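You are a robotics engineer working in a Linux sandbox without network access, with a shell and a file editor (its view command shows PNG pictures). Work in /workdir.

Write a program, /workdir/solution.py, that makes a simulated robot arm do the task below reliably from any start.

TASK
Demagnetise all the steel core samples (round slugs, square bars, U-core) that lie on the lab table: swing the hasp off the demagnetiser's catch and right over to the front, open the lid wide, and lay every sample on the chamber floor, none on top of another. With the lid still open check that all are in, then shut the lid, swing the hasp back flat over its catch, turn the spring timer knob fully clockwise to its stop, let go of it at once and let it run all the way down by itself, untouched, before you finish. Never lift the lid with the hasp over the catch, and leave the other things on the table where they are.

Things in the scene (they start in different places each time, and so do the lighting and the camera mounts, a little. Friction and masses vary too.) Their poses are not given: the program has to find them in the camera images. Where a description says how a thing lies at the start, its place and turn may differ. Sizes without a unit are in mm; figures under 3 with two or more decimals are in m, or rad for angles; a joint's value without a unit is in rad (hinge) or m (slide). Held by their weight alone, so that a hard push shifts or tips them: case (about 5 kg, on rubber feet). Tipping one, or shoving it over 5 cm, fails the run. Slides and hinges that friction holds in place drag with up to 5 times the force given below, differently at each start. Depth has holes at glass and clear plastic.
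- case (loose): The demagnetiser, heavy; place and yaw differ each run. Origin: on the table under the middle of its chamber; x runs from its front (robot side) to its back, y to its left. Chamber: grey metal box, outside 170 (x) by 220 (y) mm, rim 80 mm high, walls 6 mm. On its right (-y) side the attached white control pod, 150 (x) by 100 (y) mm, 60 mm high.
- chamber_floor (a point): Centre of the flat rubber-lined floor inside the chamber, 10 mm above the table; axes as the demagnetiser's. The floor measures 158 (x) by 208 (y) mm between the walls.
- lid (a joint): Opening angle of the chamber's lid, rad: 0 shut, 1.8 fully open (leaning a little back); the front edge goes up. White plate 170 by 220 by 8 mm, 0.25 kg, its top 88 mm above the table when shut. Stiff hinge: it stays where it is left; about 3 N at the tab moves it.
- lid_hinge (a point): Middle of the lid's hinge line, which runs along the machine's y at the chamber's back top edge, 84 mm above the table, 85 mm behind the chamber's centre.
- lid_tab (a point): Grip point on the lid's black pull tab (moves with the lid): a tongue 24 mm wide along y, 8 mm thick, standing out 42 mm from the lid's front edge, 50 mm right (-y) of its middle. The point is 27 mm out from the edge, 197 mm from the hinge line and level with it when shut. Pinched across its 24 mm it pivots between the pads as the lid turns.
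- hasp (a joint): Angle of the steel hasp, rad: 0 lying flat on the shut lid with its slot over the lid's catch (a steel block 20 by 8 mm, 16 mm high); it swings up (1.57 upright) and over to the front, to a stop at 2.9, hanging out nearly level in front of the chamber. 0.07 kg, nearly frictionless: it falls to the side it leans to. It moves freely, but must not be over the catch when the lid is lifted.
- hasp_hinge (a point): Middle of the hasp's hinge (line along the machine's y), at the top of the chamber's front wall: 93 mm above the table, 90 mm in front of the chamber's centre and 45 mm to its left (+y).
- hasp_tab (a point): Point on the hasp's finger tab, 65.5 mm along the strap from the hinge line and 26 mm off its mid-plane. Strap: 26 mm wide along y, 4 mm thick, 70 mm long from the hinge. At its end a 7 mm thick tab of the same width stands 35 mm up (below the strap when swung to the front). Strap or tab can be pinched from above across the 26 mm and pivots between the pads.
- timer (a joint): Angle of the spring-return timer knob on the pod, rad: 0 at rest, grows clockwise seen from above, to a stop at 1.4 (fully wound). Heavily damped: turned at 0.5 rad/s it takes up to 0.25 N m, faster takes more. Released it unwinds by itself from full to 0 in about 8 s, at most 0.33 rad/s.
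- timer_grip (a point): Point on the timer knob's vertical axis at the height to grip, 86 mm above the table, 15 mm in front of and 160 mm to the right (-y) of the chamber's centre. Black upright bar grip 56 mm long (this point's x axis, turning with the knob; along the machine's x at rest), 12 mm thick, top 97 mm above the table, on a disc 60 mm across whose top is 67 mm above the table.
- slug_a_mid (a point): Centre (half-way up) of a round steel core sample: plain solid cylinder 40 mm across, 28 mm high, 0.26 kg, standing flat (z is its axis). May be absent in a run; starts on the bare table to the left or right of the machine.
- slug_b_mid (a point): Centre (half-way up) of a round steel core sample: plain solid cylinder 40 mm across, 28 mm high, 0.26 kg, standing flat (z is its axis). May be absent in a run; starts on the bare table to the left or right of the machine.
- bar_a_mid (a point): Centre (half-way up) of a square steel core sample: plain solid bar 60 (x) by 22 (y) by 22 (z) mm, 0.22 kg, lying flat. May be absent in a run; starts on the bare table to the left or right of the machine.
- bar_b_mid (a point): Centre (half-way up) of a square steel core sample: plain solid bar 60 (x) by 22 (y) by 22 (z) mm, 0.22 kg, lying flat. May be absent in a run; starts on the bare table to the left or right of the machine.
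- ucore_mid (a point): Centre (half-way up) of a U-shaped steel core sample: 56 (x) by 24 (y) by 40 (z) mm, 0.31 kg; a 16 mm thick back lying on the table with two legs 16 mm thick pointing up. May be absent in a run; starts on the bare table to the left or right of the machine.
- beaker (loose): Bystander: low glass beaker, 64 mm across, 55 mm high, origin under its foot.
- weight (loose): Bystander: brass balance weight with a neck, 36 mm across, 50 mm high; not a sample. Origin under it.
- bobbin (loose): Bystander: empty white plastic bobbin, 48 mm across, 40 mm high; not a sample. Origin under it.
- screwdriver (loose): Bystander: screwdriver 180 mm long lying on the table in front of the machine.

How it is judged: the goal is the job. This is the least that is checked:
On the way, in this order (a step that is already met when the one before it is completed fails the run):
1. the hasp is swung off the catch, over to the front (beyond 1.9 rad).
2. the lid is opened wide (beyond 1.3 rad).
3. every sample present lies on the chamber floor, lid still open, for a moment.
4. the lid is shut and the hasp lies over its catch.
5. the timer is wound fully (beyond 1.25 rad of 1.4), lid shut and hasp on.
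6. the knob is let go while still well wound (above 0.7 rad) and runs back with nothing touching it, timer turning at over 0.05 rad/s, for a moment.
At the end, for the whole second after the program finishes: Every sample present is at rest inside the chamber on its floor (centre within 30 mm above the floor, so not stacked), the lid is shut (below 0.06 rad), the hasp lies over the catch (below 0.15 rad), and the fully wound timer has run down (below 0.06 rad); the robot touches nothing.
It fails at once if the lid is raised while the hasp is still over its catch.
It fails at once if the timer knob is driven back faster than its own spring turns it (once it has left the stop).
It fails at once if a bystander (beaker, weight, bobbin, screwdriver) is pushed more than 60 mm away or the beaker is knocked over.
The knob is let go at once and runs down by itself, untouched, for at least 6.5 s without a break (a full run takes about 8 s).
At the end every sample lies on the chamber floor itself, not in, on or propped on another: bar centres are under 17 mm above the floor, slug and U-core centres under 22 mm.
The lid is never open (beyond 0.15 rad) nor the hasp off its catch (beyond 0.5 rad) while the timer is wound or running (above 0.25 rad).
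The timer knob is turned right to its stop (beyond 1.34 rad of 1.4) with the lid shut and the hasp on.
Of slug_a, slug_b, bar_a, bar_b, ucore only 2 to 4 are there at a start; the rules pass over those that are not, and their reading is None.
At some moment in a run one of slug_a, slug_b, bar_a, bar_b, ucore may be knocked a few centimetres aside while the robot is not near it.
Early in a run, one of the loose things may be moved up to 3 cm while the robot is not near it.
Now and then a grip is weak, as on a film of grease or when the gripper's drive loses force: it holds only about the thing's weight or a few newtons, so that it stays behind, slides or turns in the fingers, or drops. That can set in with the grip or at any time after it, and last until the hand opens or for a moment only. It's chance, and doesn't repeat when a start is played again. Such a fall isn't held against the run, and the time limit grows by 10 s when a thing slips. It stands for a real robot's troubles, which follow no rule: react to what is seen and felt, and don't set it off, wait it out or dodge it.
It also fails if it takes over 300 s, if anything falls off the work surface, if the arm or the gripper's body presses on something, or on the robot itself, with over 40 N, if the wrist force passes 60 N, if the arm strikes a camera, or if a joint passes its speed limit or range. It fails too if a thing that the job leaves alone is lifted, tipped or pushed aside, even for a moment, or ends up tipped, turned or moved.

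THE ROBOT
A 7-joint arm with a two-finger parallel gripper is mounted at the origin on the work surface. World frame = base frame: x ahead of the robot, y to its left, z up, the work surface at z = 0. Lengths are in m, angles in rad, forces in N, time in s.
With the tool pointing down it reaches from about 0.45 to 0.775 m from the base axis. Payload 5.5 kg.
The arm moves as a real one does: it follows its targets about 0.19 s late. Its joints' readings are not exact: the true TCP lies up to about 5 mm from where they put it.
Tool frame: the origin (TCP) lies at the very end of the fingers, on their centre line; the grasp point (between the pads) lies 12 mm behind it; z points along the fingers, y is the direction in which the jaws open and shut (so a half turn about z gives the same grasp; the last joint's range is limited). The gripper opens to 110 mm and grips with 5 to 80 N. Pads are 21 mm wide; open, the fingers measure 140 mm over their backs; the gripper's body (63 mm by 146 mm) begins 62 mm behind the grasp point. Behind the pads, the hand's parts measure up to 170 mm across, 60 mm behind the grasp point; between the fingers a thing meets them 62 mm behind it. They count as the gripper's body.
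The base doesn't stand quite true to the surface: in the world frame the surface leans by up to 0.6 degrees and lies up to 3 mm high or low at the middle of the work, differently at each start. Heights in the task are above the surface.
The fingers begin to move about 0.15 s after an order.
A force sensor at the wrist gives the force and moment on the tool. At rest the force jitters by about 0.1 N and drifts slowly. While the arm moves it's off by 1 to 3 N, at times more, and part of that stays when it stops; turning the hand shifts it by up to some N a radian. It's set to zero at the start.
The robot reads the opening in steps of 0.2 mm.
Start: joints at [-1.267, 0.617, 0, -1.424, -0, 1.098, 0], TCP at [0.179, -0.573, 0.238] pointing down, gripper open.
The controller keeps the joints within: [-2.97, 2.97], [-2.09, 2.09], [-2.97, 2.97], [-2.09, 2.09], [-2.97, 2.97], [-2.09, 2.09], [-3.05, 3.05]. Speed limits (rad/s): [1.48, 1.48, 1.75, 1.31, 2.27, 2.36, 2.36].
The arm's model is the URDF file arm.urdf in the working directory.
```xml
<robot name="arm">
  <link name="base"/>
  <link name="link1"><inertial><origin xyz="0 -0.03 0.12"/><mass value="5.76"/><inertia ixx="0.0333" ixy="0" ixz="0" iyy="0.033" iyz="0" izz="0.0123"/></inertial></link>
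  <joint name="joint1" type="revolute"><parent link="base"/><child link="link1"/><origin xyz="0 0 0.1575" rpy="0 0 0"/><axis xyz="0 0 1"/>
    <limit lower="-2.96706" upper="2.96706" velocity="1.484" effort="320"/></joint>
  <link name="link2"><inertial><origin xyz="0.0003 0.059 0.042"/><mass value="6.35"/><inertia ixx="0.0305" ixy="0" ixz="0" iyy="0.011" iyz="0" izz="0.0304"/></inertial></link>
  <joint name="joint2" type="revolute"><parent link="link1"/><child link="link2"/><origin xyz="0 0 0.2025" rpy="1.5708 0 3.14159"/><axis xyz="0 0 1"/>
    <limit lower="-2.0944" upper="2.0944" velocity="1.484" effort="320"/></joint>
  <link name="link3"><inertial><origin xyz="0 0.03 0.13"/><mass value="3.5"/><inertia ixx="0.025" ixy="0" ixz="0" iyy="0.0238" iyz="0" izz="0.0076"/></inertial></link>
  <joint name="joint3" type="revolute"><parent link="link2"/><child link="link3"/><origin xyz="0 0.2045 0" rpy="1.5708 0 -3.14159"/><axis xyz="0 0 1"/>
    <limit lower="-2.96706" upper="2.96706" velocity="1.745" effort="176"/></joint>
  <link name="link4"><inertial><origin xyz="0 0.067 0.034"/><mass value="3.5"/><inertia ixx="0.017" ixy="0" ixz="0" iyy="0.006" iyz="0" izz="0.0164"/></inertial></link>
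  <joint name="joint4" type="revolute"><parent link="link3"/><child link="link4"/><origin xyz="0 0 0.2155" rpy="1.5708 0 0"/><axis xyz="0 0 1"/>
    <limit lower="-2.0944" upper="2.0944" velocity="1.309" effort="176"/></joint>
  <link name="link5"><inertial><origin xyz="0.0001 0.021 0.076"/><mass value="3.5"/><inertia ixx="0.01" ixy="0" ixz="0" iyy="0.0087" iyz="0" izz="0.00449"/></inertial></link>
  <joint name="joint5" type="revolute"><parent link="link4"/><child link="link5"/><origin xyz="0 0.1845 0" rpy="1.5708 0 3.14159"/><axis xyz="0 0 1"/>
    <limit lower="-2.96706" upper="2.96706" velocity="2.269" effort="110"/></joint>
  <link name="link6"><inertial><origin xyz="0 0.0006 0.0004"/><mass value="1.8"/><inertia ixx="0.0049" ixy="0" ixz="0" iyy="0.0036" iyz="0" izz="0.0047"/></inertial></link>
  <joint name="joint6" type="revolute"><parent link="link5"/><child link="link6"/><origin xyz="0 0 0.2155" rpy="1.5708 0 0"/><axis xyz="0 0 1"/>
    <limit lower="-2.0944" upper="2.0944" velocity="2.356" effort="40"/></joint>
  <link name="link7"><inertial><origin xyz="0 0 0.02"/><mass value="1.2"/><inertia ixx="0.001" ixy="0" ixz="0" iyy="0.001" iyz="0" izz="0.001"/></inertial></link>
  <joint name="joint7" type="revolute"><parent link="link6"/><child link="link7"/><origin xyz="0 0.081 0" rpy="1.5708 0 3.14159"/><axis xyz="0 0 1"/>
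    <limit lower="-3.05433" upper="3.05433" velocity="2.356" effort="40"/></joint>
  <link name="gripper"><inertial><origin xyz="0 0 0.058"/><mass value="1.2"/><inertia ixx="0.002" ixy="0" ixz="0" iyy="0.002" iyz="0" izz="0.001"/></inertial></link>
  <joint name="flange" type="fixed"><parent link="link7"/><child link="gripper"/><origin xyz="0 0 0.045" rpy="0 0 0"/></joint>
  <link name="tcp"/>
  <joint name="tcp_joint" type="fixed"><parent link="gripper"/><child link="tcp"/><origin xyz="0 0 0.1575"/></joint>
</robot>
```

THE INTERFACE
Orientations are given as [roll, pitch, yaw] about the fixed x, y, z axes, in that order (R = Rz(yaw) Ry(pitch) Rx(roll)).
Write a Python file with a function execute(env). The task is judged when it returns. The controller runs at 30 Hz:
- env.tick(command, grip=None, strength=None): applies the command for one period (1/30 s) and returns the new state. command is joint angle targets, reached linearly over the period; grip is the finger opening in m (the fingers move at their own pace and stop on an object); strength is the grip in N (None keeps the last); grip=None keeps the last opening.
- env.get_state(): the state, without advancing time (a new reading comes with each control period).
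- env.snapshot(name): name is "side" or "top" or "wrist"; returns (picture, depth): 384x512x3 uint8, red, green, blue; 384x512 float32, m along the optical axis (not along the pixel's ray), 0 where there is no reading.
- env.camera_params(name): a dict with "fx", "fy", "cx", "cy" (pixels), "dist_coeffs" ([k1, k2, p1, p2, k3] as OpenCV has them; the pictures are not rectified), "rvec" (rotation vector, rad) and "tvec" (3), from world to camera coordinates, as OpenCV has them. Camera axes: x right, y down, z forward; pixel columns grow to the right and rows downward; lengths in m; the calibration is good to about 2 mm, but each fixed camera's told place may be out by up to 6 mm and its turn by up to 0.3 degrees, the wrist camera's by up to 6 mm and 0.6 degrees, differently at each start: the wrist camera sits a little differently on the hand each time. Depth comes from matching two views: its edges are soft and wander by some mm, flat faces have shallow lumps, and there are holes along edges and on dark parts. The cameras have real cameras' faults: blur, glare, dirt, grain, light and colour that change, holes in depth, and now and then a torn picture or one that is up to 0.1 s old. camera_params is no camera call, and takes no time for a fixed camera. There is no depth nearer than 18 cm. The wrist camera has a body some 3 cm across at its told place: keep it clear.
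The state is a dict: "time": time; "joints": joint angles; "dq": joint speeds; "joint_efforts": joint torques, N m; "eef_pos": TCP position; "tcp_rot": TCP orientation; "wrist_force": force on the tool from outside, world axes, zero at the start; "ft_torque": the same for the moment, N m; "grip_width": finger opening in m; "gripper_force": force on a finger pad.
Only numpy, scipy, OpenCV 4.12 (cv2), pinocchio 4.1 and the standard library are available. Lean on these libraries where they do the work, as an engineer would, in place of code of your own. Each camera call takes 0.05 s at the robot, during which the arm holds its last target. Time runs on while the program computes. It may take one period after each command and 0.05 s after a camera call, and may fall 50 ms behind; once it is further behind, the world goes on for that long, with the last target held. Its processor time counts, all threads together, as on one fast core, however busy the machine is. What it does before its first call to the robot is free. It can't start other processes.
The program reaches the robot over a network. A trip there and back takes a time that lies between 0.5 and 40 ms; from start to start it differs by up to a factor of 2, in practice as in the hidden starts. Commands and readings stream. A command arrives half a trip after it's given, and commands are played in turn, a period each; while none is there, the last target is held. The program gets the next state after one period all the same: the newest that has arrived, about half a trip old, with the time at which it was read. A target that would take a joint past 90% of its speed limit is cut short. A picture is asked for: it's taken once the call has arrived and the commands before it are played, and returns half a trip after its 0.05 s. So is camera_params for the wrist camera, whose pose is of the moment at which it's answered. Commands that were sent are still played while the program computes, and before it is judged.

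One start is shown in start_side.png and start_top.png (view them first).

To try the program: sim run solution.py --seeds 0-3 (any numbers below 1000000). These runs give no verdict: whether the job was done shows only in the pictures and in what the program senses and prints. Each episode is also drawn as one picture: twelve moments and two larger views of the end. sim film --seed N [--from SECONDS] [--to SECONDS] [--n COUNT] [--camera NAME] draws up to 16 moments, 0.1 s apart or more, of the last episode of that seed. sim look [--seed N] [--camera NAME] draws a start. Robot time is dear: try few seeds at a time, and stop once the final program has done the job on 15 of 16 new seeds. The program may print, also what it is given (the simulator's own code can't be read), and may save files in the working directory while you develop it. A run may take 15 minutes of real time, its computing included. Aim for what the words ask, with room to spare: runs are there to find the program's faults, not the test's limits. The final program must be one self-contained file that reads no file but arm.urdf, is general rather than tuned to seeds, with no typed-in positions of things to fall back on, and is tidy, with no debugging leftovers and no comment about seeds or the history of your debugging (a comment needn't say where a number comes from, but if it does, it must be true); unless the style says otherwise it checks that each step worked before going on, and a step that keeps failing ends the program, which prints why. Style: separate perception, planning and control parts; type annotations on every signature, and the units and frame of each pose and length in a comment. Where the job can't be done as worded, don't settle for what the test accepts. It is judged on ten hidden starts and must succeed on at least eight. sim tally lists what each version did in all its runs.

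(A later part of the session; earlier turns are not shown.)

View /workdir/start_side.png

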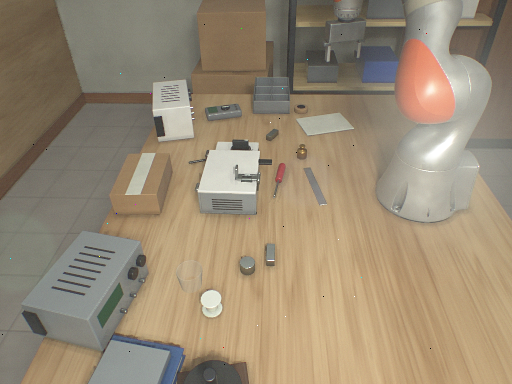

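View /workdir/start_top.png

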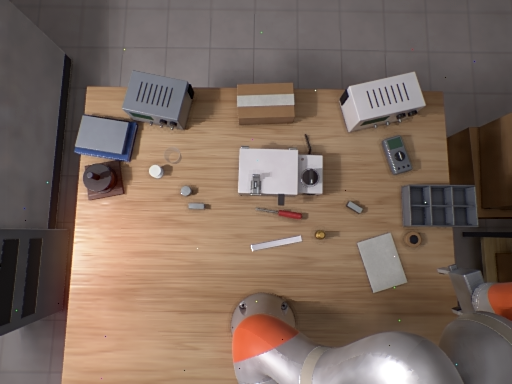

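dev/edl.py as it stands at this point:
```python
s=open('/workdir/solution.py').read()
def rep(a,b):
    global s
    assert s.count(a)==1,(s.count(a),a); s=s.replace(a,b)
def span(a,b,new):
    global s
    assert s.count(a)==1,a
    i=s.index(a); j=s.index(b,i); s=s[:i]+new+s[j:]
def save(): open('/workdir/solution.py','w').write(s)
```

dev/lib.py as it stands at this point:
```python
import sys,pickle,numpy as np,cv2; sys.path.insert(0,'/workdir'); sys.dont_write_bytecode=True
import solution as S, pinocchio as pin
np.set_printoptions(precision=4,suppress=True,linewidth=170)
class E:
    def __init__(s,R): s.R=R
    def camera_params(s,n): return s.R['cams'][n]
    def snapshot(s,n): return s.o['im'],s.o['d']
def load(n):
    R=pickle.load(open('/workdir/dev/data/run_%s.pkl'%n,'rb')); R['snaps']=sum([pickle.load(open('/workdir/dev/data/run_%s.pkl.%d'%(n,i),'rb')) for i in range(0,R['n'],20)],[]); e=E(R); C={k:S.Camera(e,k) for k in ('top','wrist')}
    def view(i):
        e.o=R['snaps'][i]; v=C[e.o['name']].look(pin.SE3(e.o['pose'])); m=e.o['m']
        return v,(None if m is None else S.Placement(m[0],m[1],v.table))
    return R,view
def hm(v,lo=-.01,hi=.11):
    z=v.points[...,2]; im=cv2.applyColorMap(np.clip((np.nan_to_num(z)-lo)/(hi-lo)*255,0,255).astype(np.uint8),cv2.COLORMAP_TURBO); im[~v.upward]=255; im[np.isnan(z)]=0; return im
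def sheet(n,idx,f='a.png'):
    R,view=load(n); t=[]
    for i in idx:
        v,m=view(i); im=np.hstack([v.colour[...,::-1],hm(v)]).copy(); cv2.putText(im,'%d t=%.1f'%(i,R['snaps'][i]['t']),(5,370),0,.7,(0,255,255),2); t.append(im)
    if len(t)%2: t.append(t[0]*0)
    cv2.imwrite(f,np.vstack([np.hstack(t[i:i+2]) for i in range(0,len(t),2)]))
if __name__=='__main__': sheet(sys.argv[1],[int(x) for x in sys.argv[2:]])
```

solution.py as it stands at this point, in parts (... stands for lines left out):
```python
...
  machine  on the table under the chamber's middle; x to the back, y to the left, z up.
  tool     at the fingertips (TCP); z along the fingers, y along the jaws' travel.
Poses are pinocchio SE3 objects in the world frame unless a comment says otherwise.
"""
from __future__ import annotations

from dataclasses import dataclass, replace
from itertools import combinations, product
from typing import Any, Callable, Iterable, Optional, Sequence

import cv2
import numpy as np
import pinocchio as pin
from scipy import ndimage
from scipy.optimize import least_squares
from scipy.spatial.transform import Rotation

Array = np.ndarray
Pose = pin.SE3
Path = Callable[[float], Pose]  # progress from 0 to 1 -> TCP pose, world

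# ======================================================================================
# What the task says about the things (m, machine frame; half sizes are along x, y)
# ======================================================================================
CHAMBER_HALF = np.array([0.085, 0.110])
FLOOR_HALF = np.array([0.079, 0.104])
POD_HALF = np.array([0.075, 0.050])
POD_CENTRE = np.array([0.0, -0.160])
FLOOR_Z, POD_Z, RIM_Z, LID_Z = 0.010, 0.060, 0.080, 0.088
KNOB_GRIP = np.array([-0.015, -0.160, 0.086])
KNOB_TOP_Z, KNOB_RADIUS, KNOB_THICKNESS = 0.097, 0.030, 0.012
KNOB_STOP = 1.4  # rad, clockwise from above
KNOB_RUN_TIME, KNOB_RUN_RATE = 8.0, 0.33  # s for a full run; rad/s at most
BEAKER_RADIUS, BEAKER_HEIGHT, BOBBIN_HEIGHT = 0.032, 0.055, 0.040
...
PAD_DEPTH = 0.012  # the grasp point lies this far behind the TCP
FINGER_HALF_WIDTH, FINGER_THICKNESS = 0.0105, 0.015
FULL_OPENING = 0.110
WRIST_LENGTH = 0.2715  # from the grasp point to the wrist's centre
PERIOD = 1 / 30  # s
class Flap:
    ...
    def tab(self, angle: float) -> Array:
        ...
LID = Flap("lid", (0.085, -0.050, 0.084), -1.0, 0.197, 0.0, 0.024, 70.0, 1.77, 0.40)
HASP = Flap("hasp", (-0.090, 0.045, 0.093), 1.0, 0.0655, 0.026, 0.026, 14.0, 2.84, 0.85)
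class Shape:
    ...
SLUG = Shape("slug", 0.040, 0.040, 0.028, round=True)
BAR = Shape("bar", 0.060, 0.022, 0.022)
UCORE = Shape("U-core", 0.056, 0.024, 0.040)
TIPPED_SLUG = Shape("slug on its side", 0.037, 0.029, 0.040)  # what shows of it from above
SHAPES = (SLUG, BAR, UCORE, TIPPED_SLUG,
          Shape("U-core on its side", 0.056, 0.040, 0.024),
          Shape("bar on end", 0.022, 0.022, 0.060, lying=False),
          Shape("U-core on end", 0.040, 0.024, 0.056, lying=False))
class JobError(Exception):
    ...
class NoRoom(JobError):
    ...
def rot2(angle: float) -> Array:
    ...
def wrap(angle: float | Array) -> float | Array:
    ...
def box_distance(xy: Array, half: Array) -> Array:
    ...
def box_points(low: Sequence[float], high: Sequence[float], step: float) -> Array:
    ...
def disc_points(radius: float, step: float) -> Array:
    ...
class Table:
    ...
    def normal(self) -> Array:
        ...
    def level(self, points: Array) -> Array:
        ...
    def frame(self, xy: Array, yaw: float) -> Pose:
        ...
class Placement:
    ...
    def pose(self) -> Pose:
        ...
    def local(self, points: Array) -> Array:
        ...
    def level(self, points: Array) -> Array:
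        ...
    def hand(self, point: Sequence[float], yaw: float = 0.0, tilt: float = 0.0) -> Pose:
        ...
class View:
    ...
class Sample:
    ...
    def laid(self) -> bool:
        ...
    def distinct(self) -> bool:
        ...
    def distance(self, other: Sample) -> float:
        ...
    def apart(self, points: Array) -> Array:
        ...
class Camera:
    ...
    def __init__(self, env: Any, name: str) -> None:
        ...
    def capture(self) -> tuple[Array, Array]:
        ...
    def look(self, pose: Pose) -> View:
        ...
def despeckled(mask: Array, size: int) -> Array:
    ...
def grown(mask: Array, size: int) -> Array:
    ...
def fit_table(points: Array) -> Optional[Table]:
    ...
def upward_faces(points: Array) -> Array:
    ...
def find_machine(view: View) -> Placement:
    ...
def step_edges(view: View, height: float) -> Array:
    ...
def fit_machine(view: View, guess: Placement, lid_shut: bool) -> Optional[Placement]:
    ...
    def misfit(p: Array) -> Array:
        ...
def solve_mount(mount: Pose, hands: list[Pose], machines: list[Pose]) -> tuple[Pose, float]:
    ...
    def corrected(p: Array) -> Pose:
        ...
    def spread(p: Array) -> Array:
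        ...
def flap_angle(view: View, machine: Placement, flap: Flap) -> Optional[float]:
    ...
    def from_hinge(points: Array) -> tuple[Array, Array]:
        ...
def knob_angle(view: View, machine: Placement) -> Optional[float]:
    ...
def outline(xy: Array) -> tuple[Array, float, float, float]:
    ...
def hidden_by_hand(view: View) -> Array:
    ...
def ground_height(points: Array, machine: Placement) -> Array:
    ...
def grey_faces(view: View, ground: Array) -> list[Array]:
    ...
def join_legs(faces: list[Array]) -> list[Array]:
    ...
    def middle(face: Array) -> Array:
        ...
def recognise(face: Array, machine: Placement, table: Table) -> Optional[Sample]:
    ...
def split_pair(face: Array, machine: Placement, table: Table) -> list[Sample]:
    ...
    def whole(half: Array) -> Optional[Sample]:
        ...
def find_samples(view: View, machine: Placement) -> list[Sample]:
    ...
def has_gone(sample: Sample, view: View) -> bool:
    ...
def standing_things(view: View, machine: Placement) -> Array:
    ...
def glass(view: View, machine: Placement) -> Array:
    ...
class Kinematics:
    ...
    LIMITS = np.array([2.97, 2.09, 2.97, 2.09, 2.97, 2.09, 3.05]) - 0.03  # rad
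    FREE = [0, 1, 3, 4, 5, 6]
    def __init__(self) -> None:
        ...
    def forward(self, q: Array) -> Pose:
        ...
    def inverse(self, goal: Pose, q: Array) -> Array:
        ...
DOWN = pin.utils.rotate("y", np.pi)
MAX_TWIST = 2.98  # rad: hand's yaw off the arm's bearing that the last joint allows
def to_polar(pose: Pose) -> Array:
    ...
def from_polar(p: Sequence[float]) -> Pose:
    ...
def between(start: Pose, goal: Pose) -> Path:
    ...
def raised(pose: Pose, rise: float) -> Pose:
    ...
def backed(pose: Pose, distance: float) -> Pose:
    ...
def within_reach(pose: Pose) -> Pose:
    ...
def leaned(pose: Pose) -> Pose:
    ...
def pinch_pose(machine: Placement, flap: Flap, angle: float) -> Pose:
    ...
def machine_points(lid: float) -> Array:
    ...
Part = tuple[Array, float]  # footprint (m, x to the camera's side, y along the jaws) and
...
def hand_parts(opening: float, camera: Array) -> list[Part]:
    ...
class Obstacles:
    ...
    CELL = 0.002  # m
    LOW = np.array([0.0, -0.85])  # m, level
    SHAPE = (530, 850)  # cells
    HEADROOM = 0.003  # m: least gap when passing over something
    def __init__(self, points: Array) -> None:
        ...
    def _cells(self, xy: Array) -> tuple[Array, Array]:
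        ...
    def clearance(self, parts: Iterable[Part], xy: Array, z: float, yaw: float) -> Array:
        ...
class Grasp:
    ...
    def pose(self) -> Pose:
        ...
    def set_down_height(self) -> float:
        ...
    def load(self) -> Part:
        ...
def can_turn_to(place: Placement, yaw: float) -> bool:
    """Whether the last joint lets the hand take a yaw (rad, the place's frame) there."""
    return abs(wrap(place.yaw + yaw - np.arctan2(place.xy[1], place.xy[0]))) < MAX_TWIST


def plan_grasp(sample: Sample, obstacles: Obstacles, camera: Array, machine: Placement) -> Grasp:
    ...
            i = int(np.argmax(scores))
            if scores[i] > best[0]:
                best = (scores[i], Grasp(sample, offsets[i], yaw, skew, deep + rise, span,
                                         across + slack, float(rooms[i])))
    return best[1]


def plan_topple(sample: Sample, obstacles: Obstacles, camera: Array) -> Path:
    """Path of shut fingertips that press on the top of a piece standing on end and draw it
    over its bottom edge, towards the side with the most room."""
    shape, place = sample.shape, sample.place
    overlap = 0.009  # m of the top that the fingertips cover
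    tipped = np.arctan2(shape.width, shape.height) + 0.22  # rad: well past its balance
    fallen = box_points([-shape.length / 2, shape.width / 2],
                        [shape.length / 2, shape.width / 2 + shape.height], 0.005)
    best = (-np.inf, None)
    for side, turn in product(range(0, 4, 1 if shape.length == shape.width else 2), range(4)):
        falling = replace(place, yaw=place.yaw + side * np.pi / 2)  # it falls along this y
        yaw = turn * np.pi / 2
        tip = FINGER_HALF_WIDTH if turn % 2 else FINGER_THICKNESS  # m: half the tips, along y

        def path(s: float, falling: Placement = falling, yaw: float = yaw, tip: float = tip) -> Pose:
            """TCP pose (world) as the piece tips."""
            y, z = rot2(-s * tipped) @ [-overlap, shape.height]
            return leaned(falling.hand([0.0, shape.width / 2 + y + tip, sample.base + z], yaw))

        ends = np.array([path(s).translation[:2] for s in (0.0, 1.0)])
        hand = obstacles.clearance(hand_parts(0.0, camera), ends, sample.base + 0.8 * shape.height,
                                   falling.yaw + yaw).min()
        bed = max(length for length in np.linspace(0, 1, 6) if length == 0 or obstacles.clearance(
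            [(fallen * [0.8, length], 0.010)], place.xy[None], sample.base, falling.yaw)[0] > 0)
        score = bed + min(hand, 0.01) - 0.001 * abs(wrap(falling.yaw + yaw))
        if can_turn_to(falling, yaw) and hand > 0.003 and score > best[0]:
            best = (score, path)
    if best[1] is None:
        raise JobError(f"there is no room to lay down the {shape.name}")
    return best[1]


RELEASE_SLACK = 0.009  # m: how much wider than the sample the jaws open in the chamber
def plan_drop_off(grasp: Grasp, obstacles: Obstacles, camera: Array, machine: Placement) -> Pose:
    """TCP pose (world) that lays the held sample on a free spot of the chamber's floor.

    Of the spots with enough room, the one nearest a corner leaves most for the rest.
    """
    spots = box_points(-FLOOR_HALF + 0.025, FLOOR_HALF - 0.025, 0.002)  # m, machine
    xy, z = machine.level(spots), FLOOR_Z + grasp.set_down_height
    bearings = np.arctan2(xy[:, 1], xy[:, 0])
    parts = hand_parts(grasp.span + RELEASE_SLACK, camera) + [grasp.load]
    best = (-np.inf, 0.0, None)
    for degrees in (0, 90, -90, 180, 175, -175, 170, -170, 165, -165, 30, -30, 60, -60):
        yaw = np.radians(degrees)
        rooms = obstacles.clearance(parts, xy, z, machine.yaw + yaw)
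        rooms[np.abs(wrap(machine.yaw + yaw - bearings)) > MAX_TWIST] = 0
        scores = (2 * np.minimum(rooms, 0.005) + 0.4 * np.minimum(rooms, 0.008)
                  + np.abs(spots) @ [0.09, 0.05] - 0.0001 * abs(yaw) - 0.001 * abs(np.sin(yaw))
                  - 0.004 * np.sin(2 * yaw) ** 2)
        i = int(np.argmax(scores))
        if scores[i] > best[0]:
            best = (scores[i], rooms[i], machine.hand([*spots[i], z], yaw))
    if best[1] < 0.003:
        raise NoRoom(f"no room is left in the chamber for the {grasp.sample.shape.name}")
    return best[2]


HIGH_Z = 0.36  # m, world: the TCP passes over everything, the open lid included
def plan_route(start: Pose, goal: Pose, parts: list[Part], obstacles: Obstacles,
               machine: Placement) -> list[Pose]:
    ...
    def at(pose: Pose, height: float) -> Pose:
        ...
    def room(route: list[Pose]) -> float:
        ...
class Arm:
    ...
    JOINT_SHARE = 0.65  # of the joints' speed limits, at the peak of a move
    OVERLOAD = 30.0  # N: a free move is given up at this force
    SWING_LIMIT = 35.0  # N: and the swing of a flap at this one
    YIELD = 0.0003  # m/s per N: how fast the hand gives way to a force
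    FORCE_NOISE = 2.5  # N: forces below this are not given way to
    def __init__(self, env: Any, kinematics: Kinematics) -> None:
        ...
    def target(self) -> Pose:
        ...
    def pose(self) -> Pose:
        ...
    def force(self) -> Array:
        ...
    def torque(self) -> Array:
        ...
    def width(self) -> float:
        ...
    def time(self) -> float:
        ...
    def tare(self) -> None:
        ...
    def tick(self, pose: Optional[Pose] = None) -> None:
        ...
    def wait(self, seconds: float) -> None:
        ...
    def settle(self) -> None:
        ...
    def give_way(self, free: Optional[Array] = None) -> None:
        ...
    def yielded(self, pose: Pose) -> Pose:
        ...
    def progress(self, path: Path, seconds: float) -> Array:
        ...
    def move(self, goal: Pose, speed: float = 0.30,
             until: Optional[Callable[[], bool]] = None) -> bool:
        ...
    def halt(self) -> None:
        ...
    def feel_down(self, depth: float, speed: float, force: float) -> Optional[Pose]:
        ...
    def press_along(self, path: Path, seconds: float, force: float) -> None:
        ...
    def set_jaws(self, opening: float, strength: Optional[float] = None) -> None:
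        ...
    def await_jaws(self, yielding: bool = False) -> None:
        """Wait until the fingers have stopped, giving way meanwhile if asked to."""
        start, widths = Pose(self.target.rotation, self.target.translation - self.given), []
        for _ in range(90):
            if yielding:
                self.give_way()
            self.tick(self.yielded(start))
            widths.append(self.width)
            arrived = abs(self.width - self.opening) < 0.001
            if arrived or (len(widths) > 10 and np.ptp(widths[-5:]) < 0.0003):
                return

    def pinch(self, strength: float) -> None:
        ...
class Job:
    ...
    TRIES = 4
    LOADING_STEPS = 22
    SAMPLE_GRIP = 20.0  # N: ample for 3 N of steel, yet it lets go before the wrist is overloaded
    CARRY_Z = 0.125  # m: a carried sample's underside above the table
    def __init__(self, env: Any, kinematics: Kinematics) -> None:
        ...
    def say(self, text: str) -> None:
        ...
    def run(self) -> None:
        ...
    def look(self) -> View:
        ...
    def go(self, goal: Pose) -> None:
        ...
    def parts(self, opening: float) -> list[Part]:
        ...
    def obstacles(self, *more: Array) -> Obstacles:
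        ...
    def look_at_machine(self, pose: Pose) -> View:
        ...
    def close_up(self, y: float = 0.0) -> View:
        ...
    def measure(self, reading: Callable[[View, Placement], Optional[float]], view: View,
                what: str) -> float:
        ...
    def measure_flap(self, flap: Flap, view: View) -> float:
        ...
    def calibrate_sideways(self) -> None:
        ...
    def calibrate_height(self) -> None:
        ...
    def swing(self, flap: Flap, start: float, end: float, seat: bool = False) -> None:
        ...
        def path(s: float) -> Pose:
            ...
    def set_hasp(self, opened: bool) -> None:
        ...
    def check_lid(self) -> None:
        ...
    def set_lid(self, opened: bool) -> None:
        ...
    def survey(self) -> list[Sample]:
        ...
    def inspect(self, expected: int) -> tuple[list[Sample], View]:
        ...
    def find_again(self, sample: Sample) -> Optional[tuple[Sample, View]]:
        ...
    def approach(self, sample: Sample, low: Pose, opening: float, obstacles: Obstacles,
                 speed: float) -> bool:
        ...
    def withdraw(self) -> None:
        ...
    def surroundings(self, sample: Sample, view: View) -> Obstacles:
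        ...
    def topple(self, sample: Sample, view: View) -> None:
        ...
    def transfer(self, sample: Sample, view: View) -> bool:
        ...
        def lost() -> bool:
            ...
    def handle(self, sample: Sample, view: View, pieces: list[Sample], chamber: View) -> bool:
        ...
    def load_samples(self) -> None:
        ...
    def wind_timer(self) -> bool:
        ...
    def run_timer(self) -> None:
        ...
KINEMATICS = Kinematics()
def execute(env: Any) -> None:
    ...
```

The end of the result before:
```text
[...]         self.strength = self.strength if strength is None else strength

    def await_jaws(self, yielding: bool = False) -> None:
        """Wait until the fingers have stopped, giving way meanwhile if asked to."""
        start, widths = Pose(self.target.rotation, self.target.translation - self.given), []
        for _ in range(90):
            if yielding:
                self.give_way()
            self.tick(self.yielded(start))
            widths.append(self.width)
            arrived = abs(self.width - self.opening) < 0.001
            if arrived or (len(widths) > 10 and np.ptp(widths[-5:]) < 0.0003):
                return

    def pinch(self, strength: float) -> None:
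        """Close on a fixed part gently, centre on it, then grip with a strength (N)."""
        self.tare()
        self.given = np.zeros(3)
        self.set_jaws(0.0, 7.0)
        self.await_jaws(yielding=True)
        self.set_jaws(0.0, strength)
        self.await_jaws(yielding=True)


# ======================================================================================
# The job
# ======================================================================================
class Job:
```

```bash
cd /workdir; cat > dev/ed11.py <<'EOF'
from edl import *
rep("len(widths) > 10","len(widths) > 12")
rep('''    """Whether the last joint lets the hand take a yaw (rad, the place's frame) there."""
    return abs(wrap(place.yaw + yaw - np.arctan2(place.xy[1], place.xy[0]))) < MAX_TWIST
''','''    """Whether the last joint lets the hand take a yaw (rad, the place's frame) near there."""
    return abs(wrap(place.yaw + yaw - np.arctan2(place.xy[1], place.xy[0]))) < MAX_TWIST - 0.12
''')
span('def plan_topple(','        ends = np.array([path','''def tipping_pose(sample: Sample, yaw: float, progress: float) -> Pose:
    """TCP pose (world) of shut fingertips that press on the top of a piece standing on end
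    and draw it over towards its +y.  yaw (rad, its frame) is a multiple of a quarter turn."""
    shape = sample.shape
    overlap = 0.009  # m of the top that the fingertips cover
    tip = FINGER_HALF_WIDTH if abs(np.sin(yaw)) > 0.5 else FINGER_THICKNESS  # m: half of them
    tipped = np.arctan2(shape.width, shape.height) + 0.22  # rad: well past its balance
    y, z = rot2(-progress * tipped) @ [-overlap, shape.height]  # m from its bottom edge
    return leaned(sample.place.hand([0.0, shape.width / 2 + y + tip, sample.base + z], yaw))


def plan_topple(sample: Sample, obstacles: Obstacles, camera: Array) -> Path:
    """The fingertips' path that tips a standing piece towards the side with the most room."""
    shape, place = sample.shape, sample.place
    fallen = box_points([-shape.length / 2, shape.width / 2],
                        [shape.length / 2, shape.width / 2 + shape.height], 0.005)  # m, its frame
    best = (-np.inf, None)
    for side, turn in product(range(0, 4, 1 if shape.length == shape.width else 2), range(4)):
        falling = replace(place, yaw=place.yaw + side * np.pi / 2)
        yaw = turn * np.pi / 2
        path = partial(tipping_pose, replace(sample, place=falling), yaw)
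''')
rep("from itertools","from functools import partial\nfrom itertools")
rep("# What the task says about the things (m,","# The things' shapes (m,")
rep('''sample.base + z], yaw))


def plan_topple''','''sample.base + z], yaw))


def plan_topple''')
rep("(-np.inf, 0.0, None)","(-np.inf, 0.0, None)  # score, room (m), TCP pose (world)")
save()
EOF
python3 dev/ed11.py; python3 - <<'EOF'
import sys; sys.path.insert(0,'dev')
from lib import *
R,view=load(24593)
for i in (2,6):
    v,m=view(i); m=S.fit_machine(v,m,True); P=m.local(v.points[v.upward])
    for nm,k in (('knuckle',(P[:,0]>.075)&(P[:,0]<.1)&(abs(P[:,1])<.12)),('hinge',(abs(P[:,0]+.09)<.006)&(abs(P[:,1]-.045)<.025)),('hasp',(P[:,0]<-.11)&(abs(P[:,1]-.045)<.02))):
        if (k&(P[:,2]>.07)).sum(): print(i,nm,np.percentile(P[k&(P[:,2]>.07),2],99))
T=S.Table(0,0,0); m=S.Placement(np.array([.57,0.]),0.,T); s=S.Sample(S.SHAPES[-1],S.Placement(m.level(np.array([-.063,.082])),1.55,T),.01)
p=S.plan_topple(s,S.Obstacles(m.level(S.machine_points(1.73))),np.array([-.07,0,-.13])); print([m.pose.actInv(p(u).translation) for u in (0,.5,1)])
EOF
awk 'length>100{print FNR": "length}' solution.py; sim run solution.py --seeds 100-103
```

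```text
2 knuckle 0.09083917691476492
2 hinge 0.09832587154332618
6 hinge 0.09899780314562014
6 hasp 0.11169833979488247
[array([-0.045 ,  0.0816,  0.066 ]), array([-0.0274,  0.0813,  0.0661]), array([-0.0106,  0.0809,  0.0607])]
seed 100: ran (188.16 s, 5.6 s of it while the program computed)
  peaks (forces smoothed over 0.04 s; joint_speed as a share of its limit): {'wrist_N': 30.72, 'joint_speed': 0.64}
  printed:
    [  8.5 s] camera mount corrected by 4.2 mm, views agree to 0.2 mm
    [ 14.8 s] camera height corrected by -0.6 mm
    [ 16.6 s] hasp at 0.01 rad
    [ 25.9 s] hasp at 2.89 rad
    [ 37.4 s] lid at 1.73 rad
    [ 53.7 s] on the table: U-core, bar, slug
    [ 57.1 s] in the machine: nothing
    [ 60.0 s] picking the U-core, with 35 mm of room
    [ 74.4 s] in the machine: U-core
    [ 77.6 s] picking the bar, with 110 mm of room
    [ 94.2 s] in the machine: U-core, bar
    [ 97.0 s] picking the slug, with 34 mm of room
    [116.7 s] in the machine: U-core, slug, bar
    [133.3 s] on the table: nothing
    [136.9 s] in the machine: U-core, slug, bar
    [136.9 s] all 3 samples lie in the chamber
    [140.0 s] lid at 1.73 rad
    [156.0 s] lid at 0.01 rad
    [158.5 s] hasp at 2.89 rad
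    [167.9 s] hasp at 0.01 rad
    [178.0 s] timer at 0.86 rad after 2.1 s; its stop was felt
    [185.6 s] timer has run down to 0.00 rad
    Done: the samples are demagnetised.
seed 101: ran (207.49 s, 6.38 s of it while the program computed)
  peaks (forces smoothed over 0.04 s; joint_speed as a share of its limit): {'wrist_N': 28.81, 'joint_speed': 0.63}
  printed:
    [  8.4 s] camera mount corrected by 2.0 mm, views agree to 0.1 mm
    [ 15.1 s] camera height corrected by -3.4 mm
    [ 16.9 s] hasp at 0.00 rad
    [ 26.2 s] hasp at 2.89 rad
    [ 37.8 s] lid at 1.73 rad
    [ 53.8 s] on the table: bar, bar, slug, U-core
    [ 57.2 s] in the machine: nothing
    [ 59.9 s] picking the bar, with 56 mm of room
    [ 74.0 s] in the machine: bar
    [ 76.9 s] picking the bar, with 41 mm of room
    [ 92.0 s] in the machine: bar, bar
    [ 95.0 s] picking the slug, with 134 mm of room
    [113.2 s] in the machine: slug, bar, bar
    [116.7 s] picking the U-core, with 75 mm of room
    [136.2 s] in the machine: U-core, slug, bar, bar
    [152.6 s] on the table: nothing
    [156.2 s] in the machine: U-core, slug, bar, bar
    [156.2 s] all 4 samples lie in the chamber
    [159.3 s] lid at 1.73 rad
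    [175.4 s] lid at 0.00 rad
    [177.9 s] hasp at 2.89 rad
    [187.4 s] hasp at 0.00 rad
    [197.4 s] timer at 0.85 rad after 2.1 s; its stop was felt
    [205.0 s] timer has run down to -0.00 rad
    Done: the samples are demagnetised.
seed 102: ran (160.64 s, 4.94 s of it while the program computed)
  peaks (forces smoothed over 0.04 s; joint_speed as a share of its limit): {'wrist_N': 27.14, 'joint_speed': 0.63}
  printed:
    [  8.6 s] camera mount corrected by 3.3 mm, views agree to 0.1 mm
    [ 13.8 s] camera height corrected by 5.4 mm
    [ 15.6 s] hasp at 0.00 rad
    [ 24.9 s] hasp at 2.89 rad
    [ 36.4 s] lid at 1.73 rad
    [ 52.4 s] on the table: bar, U-core
    [ 55.9 s] in the machine: nothing
    [ 58.9 s] picking the bar, with 66 mm of room
    [ 72.6 s] in the machine: bar
    [ 75.3 s] picking the U-core, with 120 mm of room
    [ 90.0 s] in the machine: U-core, bar
    [106.2 s] on the table: nothing
    [109.9 s] in the machine: U-core, bar
    [109.9 s] all 2 samples lie in the chamber
    [112.9 s] lid at 1.73 rad
    [128.9 s] lid at 0.01 rad
    [131.4 s] hasp at 2.89 rad
    [140.8 s] hasp at 0.00 rad
    [150.7 s] timer at 0.87 rad after 2.1 s; its stop was felt
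    [158.1 s] timer has run down to 0.00 rad
    Done: the samples are demagnetised.
seed 103: ran (208.36 s, 6.08 s of it while the program computed)
  peaks (forces smoothed over 0.04 s; joint_speed as a share of its limit): {'wrist_N': 28.01, 'joint_speed': 0.63}
  printed:
    [  8.7 s] camera mount corrected by 2.8 mm, views agree to 0.1 mm
    [ 14.8 s] camera height corrected by 0.4 mm
    [ 16.6 s] hasp at 0.01 rad
    [ 25.9 s] hasp at 2.89 rad
    [ 37.4 s] lid at 1.73 rad
    [ 53.0 s] on the table: slug, bar, bar, U-core
    [ 57.1 s] in the machine: nothing
    [ 60.1 s] picking the slug, with 142 mm of room
    [ 75.0 s] in the machine: slug
    [ 77.6 s] picking the bar, with 98 mm of room
    [ 91.7 s] in the machine: bar, slug
    [ 94.4 s] picking the bar, with 24 mm of room
    [112.3 s] in the machine: bar, bar, slug
    [115.4 s] picking the U-core, with 98 mm of room
    [137.6 s] in the machine: U-core, bar, bar, slug
    [153.8 s] on the table: nothing
    [157.6 s] in the machine: U-core, bar, bar, slug
    [157.6 s] all 4 samples lie in the chamber
    [160.7 s] lid at 1.73 rad
    [176.5 s] lid at 0.01 rad
    [179.0 s] hasp at 2.89 rad
    [188.3 s] hasp at 0.01 rad
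    [198.3 s] timer at 0.87 rad after 2.0 s; its stop was felt
    [205.8 s] timer has run down to -0.00 rad
    Done: the samples are demagnetised.
seed 100 drawn, picture: /workdir/pics/film_22_100.png
seed 101 drawn, picture: /workdir/pics/film_22_101.png
seed 102 drawn, picture: /workdir/pics/film_22_102.png
seed 103 drawn, picture: /workdir/pics/film_22_103.png
4 run
```

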